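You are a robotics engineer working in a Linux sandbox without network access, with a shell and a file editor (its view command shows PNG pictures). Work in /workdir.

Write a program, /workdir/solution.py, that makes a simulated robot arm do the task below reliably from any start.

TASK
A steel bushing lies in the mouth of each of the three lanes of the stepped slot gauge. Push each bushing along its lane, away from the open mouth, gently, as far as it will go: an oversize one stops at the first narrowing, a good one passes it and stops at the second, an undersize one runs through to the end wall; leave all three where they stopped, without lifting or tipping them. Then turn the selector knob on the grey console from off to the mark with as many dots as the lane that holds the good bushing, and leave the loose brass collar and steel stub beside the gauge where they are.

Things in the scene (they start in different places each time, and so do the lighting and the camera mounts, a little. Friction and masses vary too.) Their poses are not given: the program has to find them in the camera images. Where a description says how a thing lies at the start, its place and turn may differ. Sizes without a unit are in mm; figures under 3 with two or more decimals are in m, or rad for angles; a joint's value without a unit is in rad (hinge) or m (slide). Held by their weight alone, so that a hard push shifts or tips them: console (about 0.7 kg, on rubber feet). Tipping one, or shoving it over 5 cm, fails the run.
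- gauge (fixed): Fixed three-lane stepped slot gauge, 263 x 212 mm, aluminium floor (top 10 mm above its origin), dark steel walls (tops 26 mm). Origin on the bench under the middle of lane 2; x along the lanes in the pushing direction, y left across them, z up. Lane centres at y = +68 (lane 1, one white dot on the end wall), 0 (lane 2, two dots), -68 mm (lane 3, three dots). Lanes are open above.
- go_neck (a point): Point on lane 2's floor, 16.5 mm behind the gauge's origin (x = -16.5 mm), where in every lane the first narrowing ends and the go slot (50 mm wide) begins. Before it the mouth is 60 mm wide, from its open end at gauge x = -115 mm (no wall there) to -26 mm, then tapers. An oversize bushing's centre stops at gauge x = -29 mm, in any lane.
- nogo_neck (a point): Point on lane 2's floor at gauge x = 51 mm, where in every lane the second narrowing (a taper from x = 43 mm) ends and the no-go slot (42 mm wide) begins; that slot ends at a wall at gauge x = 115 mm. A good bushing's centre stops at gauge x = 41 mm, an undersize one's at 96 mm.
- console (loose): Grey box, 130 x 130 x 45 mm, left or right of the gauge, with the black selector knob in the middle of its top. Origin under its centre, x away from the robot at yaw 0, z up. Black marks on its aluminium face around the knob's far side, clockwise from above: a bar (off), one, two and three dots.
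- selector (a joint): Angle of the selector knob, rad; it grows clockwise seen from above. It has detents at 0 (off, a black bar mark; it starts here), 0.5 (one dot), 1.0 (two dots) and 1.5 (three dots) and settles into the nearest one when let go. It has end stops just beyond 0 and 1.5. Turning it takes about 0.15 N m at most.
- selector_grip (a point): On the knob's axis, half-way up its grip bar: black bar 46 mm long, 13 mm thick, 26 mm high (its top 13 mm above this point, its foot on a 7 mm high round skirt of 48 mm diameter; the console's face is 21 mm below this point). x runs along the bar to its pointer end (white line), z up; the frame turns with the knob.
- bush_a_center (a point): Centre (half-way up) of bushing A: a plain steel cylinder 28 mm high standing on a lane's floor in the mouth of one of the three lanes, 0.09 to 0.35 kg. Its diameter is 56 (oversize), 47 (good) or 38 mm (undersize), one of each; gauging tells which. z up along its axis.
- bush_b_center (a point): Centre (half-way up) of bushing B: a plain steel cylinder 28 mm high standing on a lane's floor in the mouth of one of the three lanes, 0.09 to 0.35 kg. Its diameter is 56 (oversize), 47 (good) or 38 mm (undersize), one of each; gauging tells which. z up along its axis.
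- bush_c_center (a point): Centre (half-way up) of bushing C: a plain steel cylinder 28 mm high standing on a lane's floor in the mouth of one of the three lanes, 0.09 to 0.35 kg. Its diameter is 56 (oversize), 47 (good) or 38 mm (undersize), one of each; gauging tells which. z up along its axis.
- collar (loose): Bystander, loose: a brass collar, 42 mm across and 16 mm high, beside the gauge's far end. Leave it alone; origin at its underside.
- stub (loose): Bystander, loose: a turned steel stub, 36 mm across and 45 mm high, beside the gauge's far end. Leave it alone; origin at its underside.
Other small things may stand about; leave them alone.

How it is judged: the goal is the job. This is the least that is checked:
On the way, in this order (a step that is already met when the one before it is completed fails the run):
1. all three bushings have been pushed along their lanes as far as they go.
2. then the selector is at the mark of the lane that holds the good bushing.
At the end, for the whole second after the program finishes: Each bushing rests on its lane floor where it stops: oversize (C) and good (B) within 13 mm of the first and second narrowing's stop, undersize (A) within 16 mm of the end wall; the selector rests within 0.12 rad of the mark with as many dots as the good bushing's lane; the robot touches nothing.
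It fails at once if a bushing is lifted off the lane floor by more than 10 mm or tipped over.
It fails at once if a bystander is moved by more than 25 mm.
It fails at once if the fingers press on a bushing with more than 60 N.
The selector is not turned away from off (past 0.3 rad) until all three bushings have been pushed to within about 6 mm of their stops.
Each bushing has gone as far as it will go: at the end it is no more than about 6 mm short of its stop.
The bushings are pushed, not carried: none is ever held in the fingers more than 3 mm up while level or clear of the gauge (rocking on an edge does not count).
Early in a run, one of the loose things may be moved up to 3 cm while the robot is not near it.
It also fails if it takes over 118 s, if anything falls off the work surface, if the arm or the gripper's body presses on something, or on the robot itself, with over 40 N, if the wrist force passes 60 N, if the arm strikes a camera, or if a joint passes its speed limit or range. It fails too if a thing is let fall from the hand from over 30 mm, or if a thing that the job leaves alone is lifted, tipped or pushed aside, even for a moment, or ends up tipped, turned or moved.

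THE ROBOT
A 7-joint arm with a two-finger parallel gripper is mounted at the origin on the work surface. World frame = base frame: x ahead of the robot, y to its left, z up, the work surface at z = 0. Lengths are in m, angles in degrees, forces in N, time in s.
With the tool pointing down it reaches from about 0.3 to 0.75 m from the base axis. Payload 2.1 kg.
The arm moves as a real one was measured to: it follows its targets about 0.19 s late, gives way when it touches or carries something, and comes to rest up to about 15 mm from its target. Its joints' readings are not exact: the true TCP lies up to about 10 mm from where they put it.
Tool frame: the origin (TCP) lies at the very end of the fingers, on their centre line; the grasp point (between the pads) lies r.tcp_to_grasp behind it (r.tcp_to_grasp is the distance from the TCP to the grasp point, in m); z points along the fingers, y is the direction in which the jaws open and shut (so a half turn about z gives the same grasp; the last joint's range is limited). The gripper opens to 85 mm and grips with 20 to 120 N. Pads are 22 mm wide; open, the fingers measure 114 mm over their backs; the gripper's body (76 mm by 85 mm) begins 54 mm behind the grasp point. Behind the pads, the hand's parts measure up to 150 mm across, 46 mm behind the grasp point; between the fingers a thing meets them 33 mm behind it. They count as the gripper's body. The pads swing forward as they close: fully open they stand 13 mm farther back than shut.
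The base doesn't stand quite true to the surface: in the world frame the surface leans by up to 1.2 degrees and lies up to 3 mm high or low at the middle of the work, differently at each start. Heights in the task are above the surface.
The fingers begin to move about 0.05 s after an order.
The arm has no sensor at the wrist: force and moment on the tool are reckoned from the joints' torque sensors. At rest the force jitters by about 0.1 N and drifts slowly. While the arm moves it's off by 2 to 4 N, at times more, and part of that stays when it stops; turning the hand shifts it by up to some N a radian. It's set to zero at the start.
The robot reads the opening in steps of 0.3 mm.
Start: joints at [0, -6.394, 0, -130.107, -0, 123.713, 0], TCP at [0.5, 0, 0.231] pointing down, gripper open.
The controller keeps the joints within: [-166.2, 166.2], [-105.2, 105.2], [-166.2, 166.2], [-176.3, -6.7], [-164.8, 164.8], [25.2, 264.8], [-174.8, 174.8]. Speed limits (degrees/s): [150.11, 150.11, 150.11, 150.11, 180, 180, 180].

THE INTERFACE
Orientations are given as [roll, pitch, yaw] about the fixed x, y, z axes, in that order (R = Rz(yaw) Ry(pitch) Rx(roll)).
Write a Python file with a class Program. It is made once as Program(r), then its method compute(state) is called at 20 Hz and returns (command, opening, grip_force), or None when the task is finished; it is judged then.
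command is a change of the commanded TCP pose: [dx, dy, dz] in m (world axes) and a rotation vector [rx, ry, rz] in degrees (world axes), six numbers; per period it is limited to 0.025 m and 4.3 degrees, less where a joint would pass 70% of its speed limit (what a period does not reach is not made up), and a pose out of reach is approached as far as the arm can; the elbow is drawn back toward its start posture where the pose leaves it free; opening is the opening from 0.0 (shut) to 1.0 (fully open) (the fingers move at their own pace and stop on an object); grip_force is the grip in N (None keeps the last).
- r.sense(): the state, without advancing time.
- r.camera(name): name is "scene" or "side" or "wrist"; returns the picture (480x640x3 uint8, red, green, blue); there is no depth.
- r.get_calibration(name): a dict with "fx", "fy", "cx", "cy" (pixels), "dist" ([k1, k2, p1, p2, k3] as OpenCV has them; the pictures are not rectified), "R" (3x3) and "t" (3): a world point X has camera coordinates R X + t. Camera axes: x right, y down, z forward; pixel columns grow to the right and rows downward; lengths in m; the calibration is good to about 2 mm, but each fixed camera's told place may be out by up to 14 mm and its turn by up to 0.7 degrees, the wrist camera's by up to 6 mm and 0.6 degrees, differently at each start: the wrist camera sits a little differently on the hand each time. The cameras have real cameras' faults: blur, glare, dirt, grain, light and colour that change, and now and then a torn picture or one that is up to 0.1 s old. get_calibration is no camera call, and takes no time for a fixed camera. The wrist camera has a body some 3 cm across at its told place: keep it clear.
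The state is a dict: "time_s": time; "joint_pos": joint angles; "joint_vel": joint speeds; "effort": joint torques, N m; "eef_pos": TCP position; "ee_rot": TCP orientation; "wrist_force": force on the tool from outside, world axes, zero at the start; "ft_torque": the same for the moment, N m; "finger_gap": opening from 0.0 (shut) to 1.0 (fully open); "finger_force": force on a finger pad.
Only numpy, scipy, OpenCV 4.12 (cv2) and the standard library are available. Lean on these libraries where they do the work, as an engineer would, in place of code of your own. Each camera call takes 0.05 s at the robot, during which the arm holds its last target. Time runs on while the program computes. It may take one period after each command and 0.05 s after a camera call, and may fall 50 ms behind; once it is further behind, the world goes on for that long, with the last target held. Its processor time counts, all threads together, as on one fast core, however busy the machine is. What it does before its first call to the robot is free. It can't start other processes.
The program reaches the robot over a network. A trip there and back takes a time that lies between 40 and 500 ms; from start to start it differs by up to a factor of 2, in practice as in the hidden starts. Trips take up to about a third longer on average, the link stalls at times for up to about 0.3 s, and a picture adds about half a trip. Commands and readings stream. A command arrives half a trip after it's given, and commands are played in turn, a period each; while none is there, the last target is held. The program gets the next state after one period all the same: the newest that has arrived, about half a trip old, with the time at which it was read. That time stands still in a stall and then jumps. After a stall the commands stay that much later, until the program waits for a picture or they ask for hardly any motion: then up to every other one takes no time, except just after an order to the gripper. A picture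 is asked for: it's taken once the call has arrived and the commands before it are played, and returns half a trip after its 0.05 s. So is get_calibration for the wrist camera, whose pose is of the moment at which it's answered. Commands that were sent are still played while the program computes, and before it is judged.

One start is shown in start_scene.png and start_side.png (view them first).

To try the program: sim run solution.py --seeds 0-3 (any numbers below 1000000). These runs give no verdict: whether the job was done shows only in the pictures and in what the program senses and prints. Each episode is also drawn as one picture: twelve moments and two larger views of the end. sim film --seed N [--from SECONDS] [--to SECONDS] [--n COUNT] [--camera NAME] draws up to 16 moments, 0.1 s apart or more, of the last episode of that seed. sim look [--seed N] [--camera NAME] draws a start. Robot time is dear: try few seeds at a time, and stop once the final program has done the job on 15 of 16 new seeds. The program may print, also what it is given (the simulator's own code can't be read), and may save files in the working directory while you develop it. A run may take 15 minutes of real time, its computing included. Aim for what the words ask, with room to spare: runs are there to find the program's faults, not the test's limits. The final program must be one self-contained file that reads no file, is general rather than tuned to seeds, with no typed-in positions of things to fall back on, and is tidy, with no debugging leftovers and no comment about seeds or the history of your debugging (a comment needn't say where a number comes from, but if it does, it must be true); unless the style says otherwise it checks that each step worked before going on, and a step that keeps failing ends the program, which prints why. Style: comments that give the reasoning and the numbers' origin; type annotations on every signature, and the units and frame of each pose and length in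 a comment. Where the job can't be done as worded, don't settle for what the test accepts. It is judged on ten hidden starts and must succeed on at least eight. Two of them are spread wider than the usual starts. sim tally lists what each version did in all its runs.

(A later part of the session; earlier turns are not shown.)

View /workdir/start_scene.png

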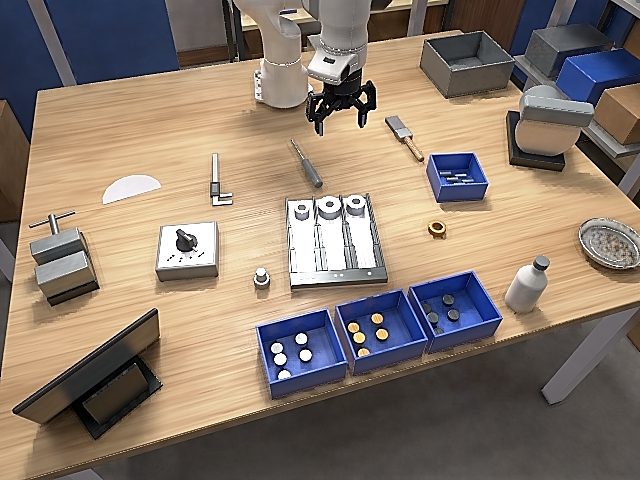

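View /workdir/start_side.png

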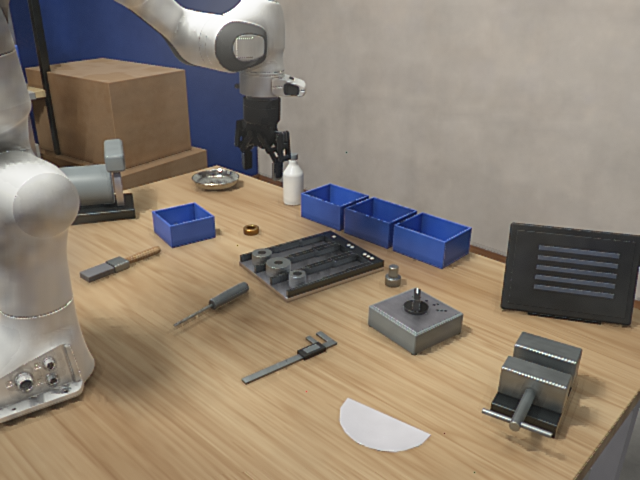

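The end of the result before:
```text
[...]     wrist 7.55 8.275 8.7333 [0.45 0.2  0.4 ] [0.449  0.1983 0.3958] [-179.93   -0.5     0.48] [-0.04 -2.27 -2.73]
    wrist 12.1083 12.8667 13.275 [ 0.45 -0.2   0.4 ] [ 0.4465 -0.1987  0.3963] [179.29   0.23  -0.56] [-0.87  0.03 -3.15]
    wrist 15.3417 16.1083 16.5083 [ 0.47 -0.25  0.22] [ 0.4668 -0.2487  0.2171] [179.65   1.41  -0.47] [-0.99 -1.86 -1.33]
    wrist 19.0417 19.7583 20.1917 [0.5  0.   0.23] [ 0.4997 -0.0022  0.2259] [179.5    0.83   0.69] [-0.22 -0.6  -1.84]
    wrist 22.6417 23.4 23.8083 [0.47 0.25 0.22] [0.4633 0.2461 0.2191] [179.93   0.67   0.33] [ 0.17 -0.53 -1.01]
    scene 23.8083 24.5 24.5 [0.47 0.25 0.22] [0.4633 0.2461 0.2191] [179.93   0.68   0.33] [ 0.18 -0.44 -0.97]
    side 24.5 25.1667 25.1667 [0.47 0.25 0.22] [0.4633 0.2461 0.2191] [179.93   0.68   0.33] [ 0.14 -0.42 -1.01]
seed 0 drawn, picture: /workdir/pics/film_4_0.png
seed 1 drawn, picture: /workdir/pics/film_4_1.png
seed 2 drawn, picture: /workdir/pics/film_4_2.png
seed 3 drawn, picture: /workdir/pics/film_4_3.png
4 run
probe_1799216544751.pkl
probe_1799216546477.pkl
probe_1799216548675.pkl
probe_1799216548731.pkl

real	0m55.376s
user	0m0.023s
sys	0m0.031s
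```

```bash
cd /workdir; cat > dev/mont.py <<'E'
import pickle,glob,cv2,numpy as np
for i,f in enumerate(sorted(glob.glob('dev/data/probe_*'))):
    sh,log=pickle.load(open(f,'rb'))
    ims=[s[1][:,:,::-1] for s in sh[2:]]
    cv2.imwrite(f'dev/m{i}.jpg',np.vstack([np.hstack(ims[k:k+3]) for k in (0,3,6)]))
E
python3 dev/mont.py
```

View /workdir/dev/m0.jpg

View /workdir/dev/m1.jpg

View /workdir/dev/m3.jpg

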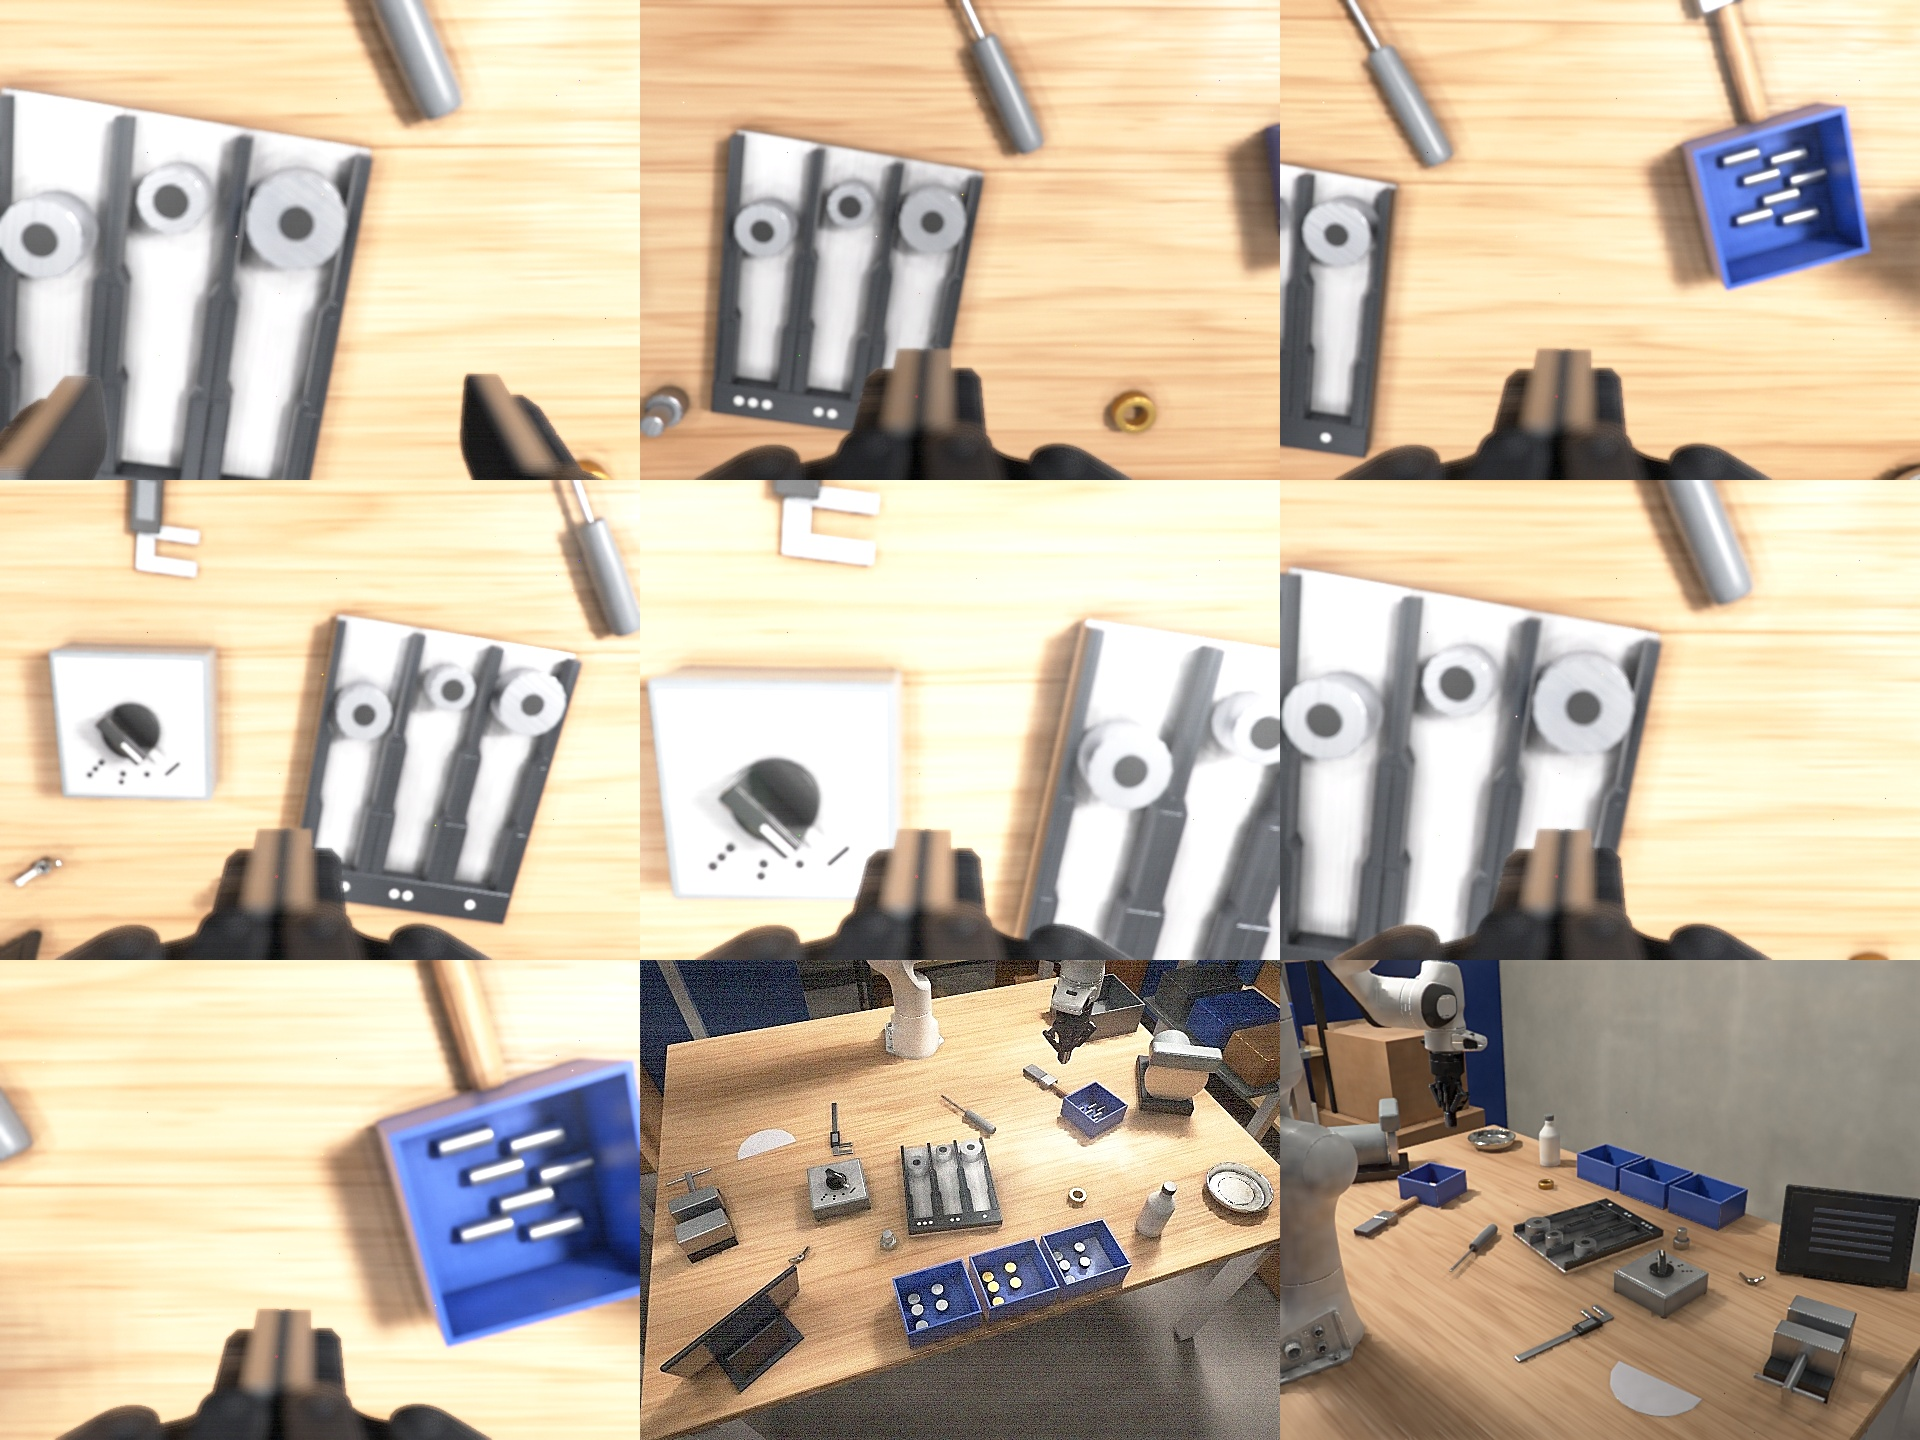

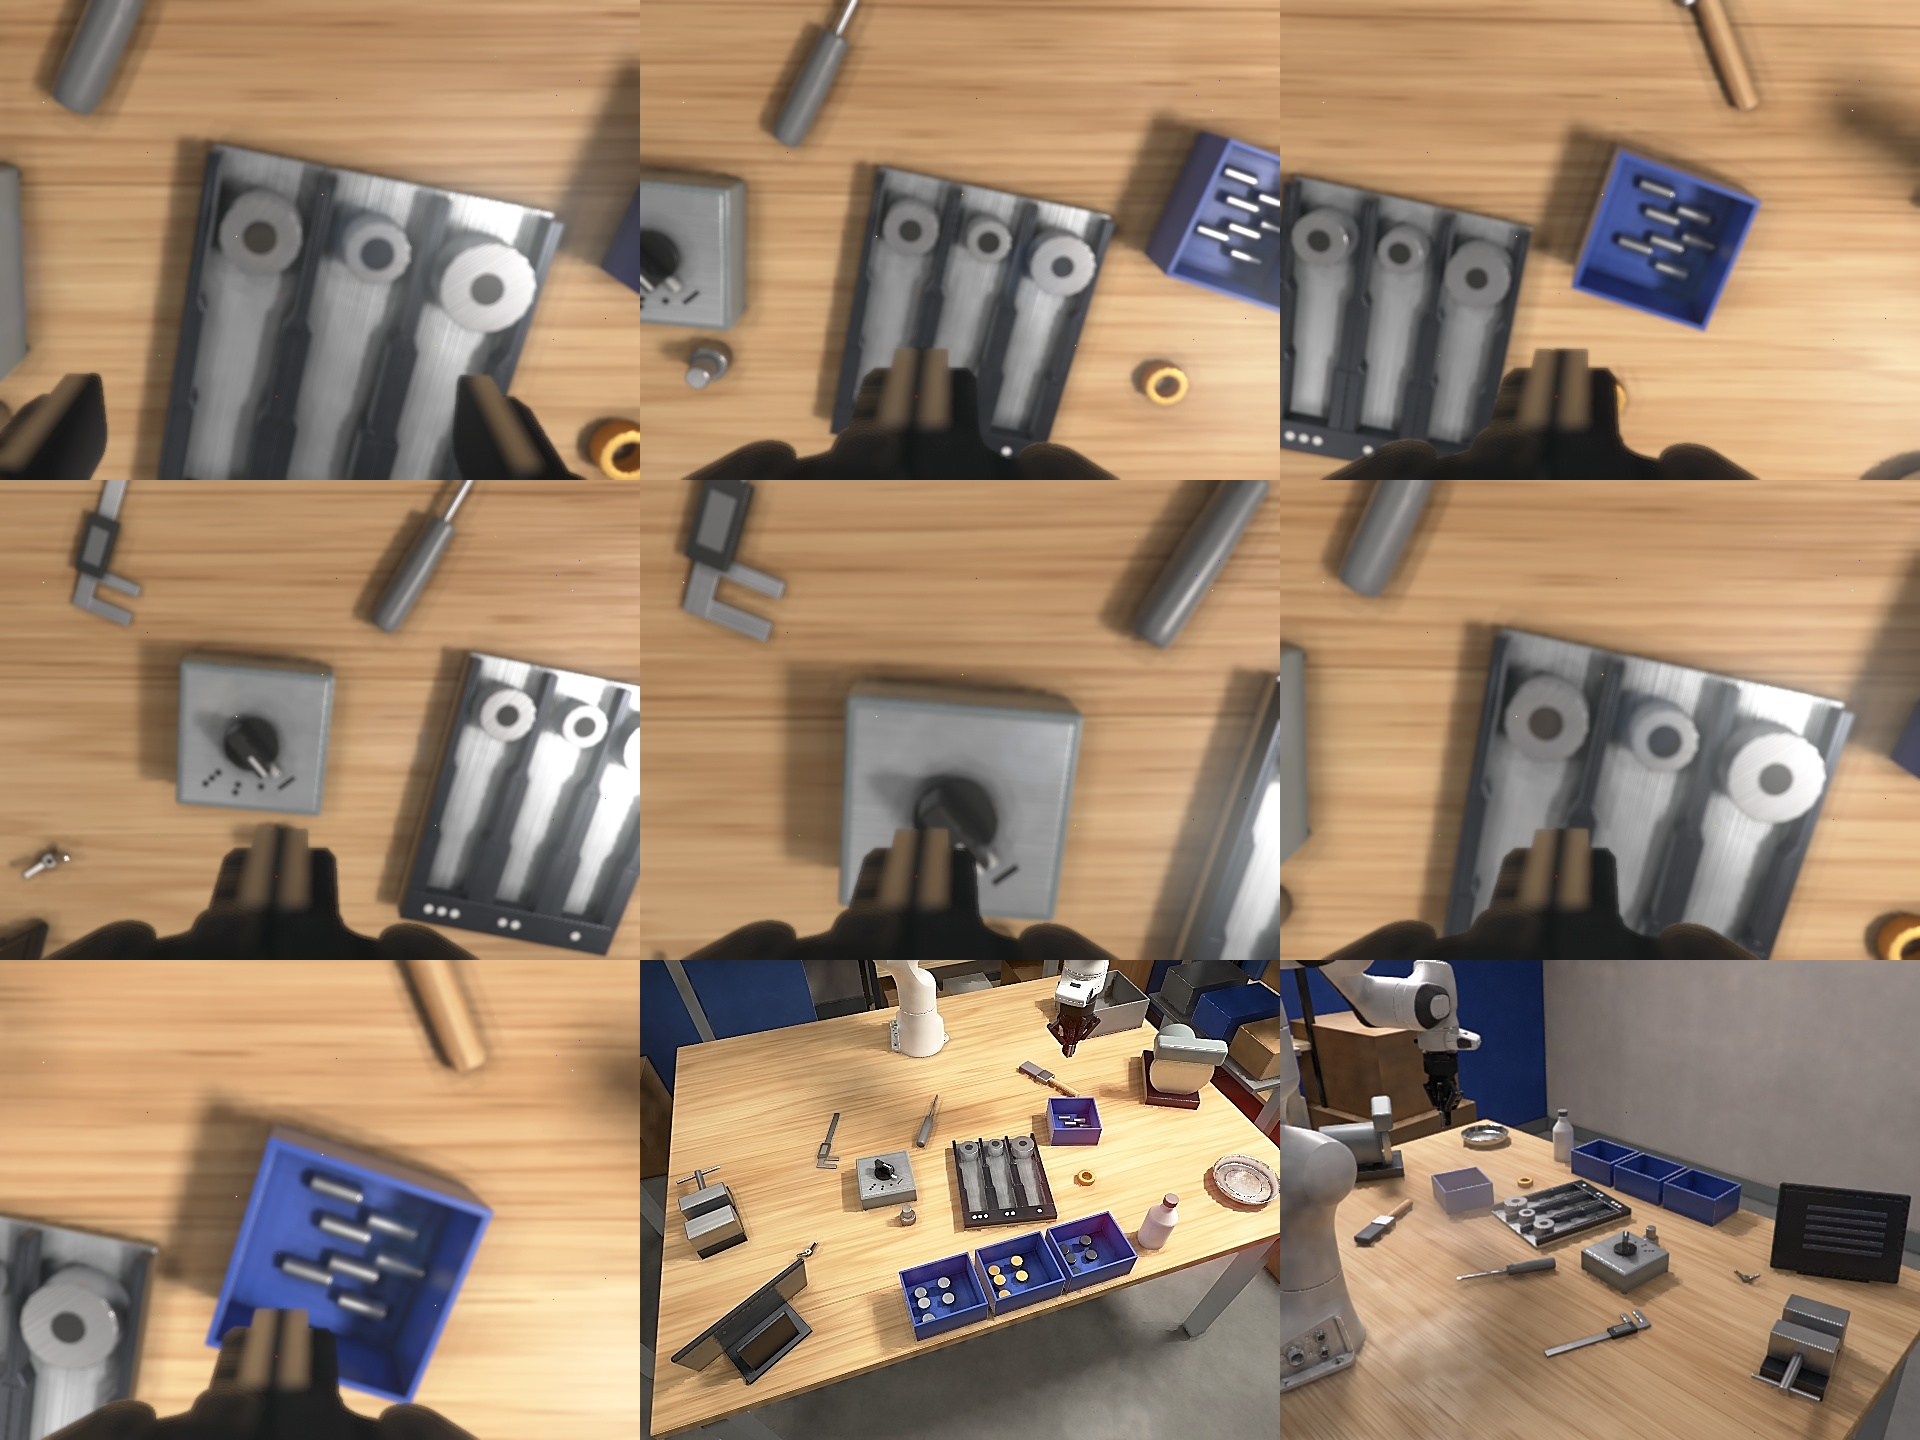

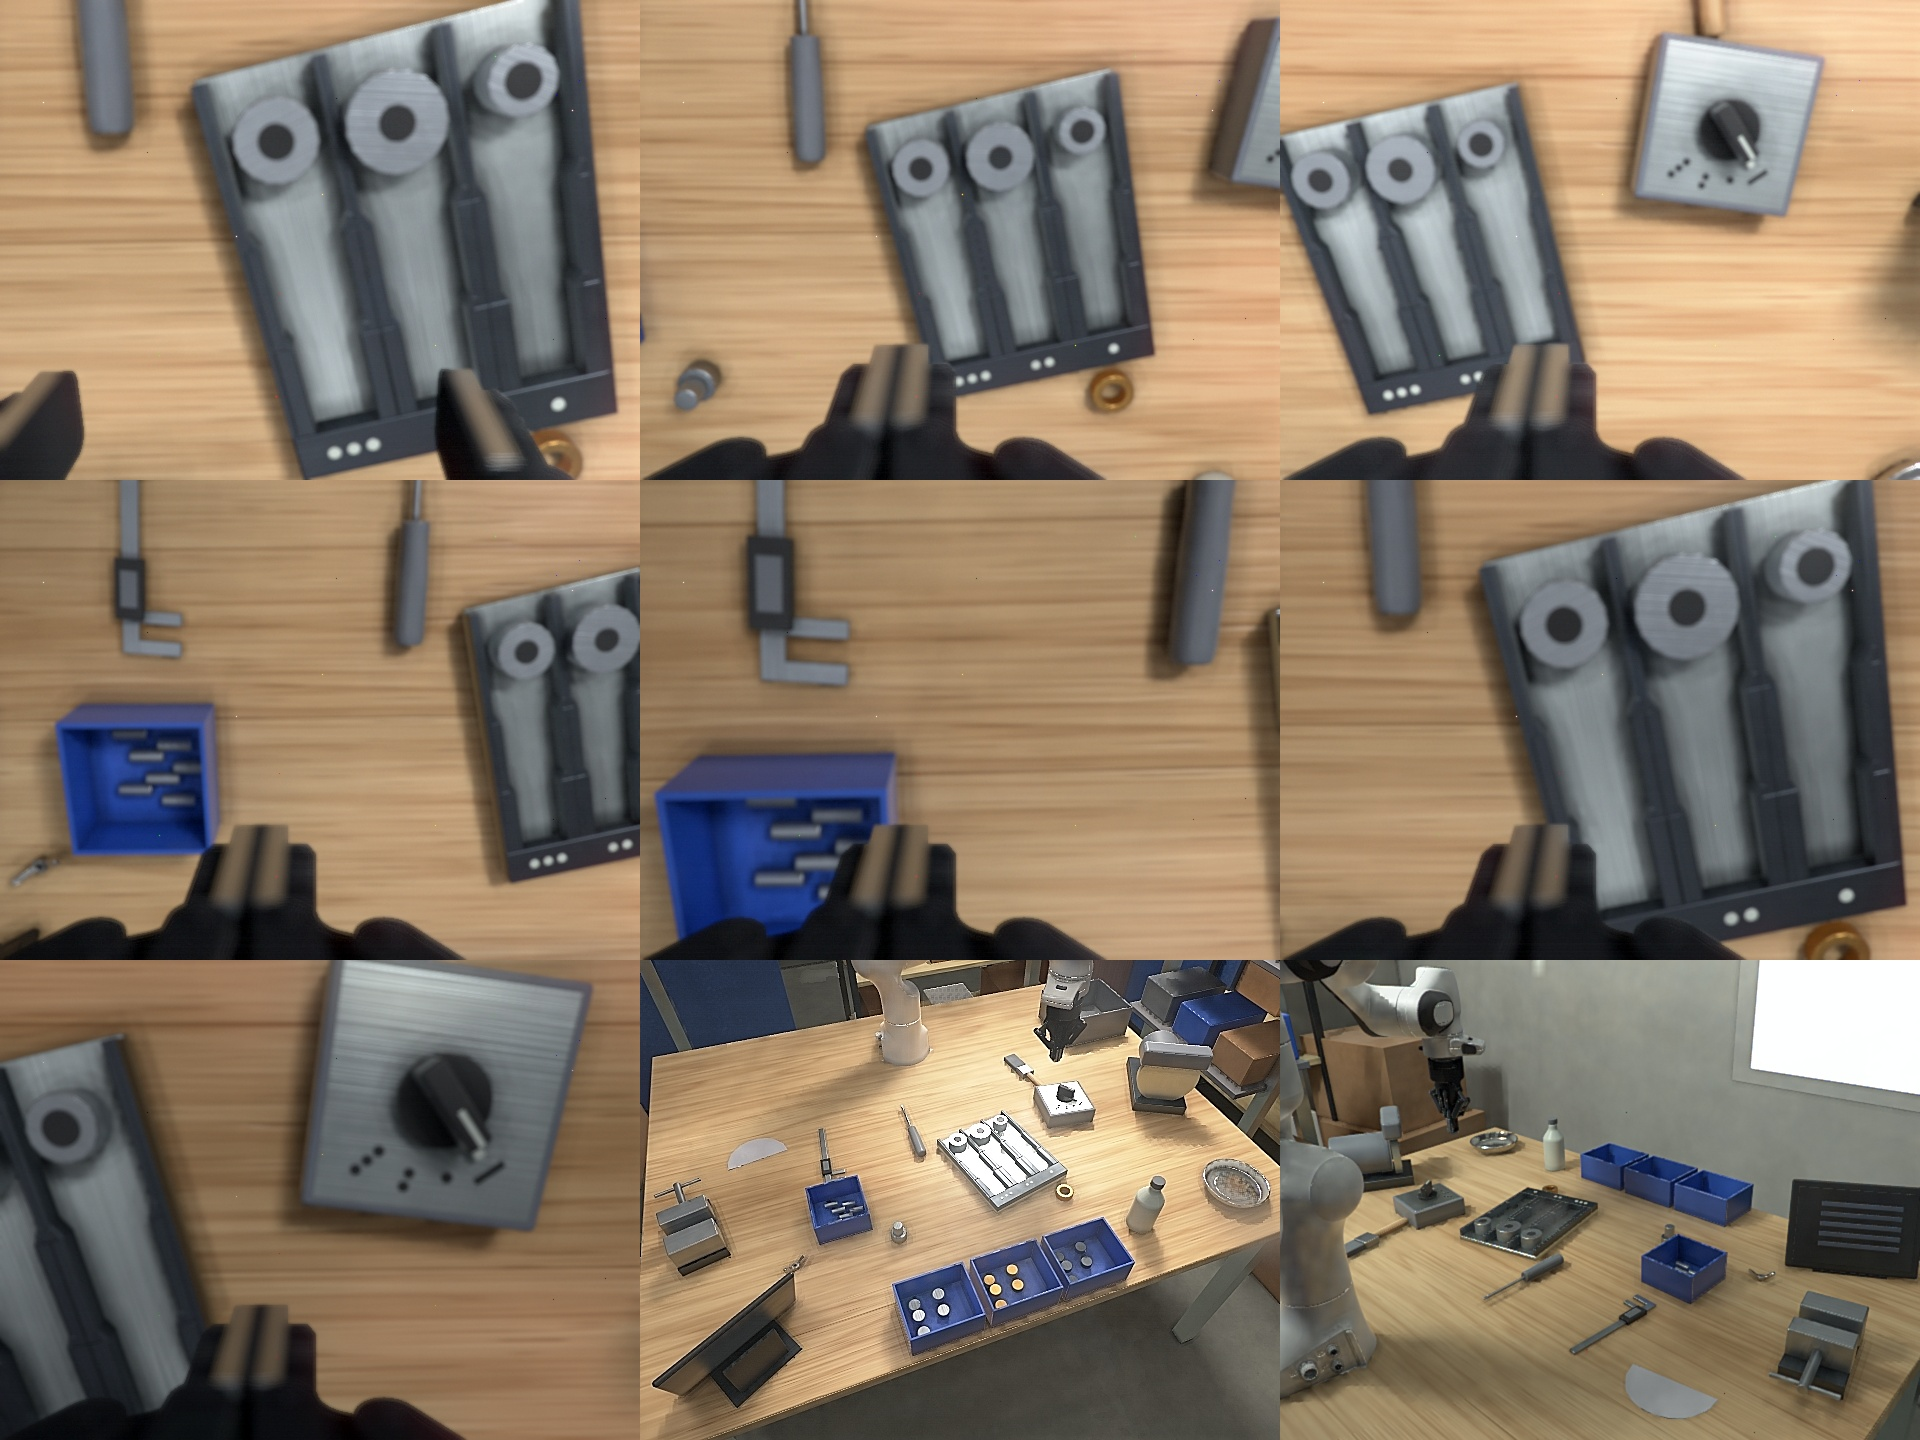

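```bash
cd /workdir; cat > dev/rect.py <<'E'
import pickle,glob,cv2,numpy as np
from scipy.spatial.transform import Rotation as Rot
D=[pickle.load(open(f,'rb')) for f in sorted(glob.glob('dev/data/probe_*'))]
def rect(s,z,x0,x1,y0,y1,res):
    n,im,c,st,p=s
    K=np.array([[c['fx'],0,c['cx']],[0,c['fy'],c['cy']],[0,0,1]])
    im=cv2.undistort(im,K,c['dist'])
    H=K@np.c_[c['R'][:,1]*res,c['R'][:,0]*res,c['R']@[x0,y0,z]+c['t']]
    return cv2.warpPerspective(im,H,(int((y1-y0)/res),int((x1-x0)/res)),flags=cv2.WARP_INVERSE_MAP|cv2.INTER_CUBIC)[:,:,::-1]
if __name__=='__main__':
    a=rect(D[3][0][2],.026,.36,.72,-.1,.26,.0004); b=rect(D[3][0][8],.045,.35,.53,.25,.43,.0002)
    cv2.imwrite('dev/a.png',np.hstack([a[:890],b[:890]]))
    rows=[]
    for sh,log in D:
        n,im,c,st,p=sh[2]
        R=Rot.from_euler('xyz',st['ee_rot'],degrees=True).as_matrix()
        print(np.round(R.T@(-c['R'].T@c['t']-st['eef_pos']),4), np.round(R.T@c['R'].T,4).tolist())
        im=cv2.resize(im[340:,:,::-1],None,fx=3,fy=3,interpolation=cv2.INTER_CUBIC)
        im=(255*(im/255.)**.6).astype(np.uint8)
        for x in (-.011,.011):
            for y in (-.0425,.0425):
                q=c['R']@(R@[x,y,-.013]+st['eef_pos'])+c['t']; u=q[:2]/q[2]*c['fx']+[c['cx'],c['cy']]
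                cv2.circle(im,(int(u[0]*3),int((u[1]-340)*3)),4,(0,0,255),-1)
        rows.append(im)
    cv2.imwrite('dev/b.png',np.vstack(rows))
    log=D[0][1]
    for st,p in log[1:110:3]: print(round(st['time_s'],2),np.round(p*1e3,1),np.round(st['eef_pos']*1e3,1),np.round(st['wrist_force'],1),round(st['finger_gap'],2))
E
python3 dev/rect.py; python3 -c "import matplotlib"
```

View /workdir/dev/a.png

View /workdir/dev/b.png

```text
[-0.0741 -0.0104 -0.1429] [[0.0002, 0.9559, 0.2936], [-1.0, 0.0001, 0.0001], [0.0001, -0.2936, 0.9559]]
[-0.0742 -0.0105 -0.1429] [[0.0001, 0.9559, 0.2937], [-1.0, 0.0001, 0.0001], [0.0001, -0.2937, 0.9559]]
[-0.0742 -0.0104 -0.1429] [[0.0001, 0.9559, 0.2936], [-1.0, 0.0001, 0.0001], [0.0001, -0.2936, 0.9559]]
[-0.0742 -0.0104 -0.1429] [[0.0001, 0.9559, 0.2936], [-1.0, 0.0001, 0.0001], [0.0, -0.2936, 0.9559]]
1.56 [498.5   0.  231.5] [498.9   0.  230.4] [ 0.1 -0.2 -0. ] 1.0
1.71 [494.2   0.  246.5] [498.9  -0.  230.3] [ 0.2 -0.1  0.1] 1.0
1.88 [486.2   0.  274.3] [498.9   0.  230.3] [ 0.2 -0.1 -0.1] 0.96
2.02 [476.2   0.  309.1] [498.9   0.  230.5] [ 0.3  0.3 -0.7] 0.72
2.17 [465.9   0.  344.9] [497.9   0.  235.8] [ 0.3  1.2 -3.8] 0.47
2.32 [457.    0.  375.7] [493.2   0.  256.6] [-0.2  0.6 -2.3] 0.19
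2.43 [451.2   0.  395.7] [487.2   0.  281.1] [-0.7  0.8 -1.3] 0.0
2.59 [450.   0. 400.] [476.2   0.  321. ] [ 0.1  1.3 -1.9] 0.0
2.73 [450.   0. 400.] [466.3   0.  353.9] [-1.3 -0.1 -1.8] 0.0
2.89 [450.   0. 400.] [456.3   0.  384.8] [-0.4  0.6 -0.5] 0.0
3.07 [450.   0. 400.] [452.4  -0.  397.6] [ 1.4  1.3 -1.8] 0.0
3.21 [450.   0. 400.] [451.9  -0.  397.5] [ 1.5  0.6 -2.5] 0.0
3.36 [450.   0. 400.] [451.9  -0.  397.2] [ 1.1  0.6 -1.8] 0.0
3.51 [450.   0. 400.] [451.9  -0.  397.1] [ 0.8  0.8 -1.6] 0.0
4.42 [450.    3.9 400. ] [451.9  -0.  397.1] [ 0.8  0.9 -1.6] 0.0
4.58 [450.   22.4 400. ] [451.9  -0.  397.1] [ 0.7  0.8 -1.6] 0.0
4.68 [450.   51.9 400. ] [451.9   0.  397.1] [ 0.6  0.8 -1.5] 0.0
4.88 [450.   87.5 400. ] [451.9   2.6 397. ] [-0.2 -0.8 -1.8] 0.0
5.01 [450.  124.8 400. ] [451.6  14.7 396.8] [-1.5 -1.4 -1.7] 0.0
5.14 [450.  158.9 400. ] [450.5  39.1 396. ] [-0.9 -2.  -1.9] 0.0
5.33 [450.  185.2 400. ] [448.5  80.6 395.5] [-1.4  0.6 -3.4] 0.0
5.47 [450. 199. 400.] [447.3 116.4 395.7] [-1.   0.2 -0.9] 0.0
5.62 [450. 200. 400.] [446.6 149.2 395.7] [-1.1  0.3 -2.2] 0.0
5.78 [450. 200. 400.] [446.6 176.1 395.4] [-1.7  1.2 -1.2] 0.0
5.91 [450. 200. 400.] [447.3 191.4 395. ] [-0.7  0.1 -0.7] 0.0
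6.07 [450. 200. 400.] [448.8 196.9 394.6] [-0.8  0.6 -1.2] 0.0
6.22 [450. 200. 400.] [449.8 196.7 394.9] [-0.7  0.1 -2. ] 0.0
6.36 [450. 200. 400.] [450.  196.5 395.3] [-0.5  0.8 -2. ] 0.0
6.53 [450. 200. 400.] [449.8 196.9 395.5] [-0.6  0.6 -1.7] 0.0
7.38 [450.  195.5 400. ] [449.1 198.4 395.8] [-1.   1.4 -1.6] 0.0
7.56 [450.  182.8 400. ] [449.1 198.3 395.8] [-1.   1.4 -1.6] 0.0
7.72 [450.  163.1 400. ] [449.1 198.3 395.8] [-0.9  1.7 -1.7] 0.0
7.88 [450.  137.5 400. ] [450.1 196.1 396. ] [-0.5  2.3 -0.7] 0.0
8.02 [450.  107.2 400. ] [452.9 188.8 396.2] [-0.9  2.2 -0.1] 0.0
8.18 [450.   73.4 400. ] [457.  171.8 396.2] [-0.9  1.9 -0.7] 0.0
8.3 [450.   37.3 400. ] [459.  152.6 396.1] [-1.3  1.8  0.2] 0.0
8.47 [450.   0. 400.] [460.  118.3 396.7] [ 0.6  1.2 -1. ] 0.0
Traceback (most recent call last):
  File "<string>", line 1, in <module>
    import matplotlib
ModuleNotFoundError: No module named 'matplotlib'
```

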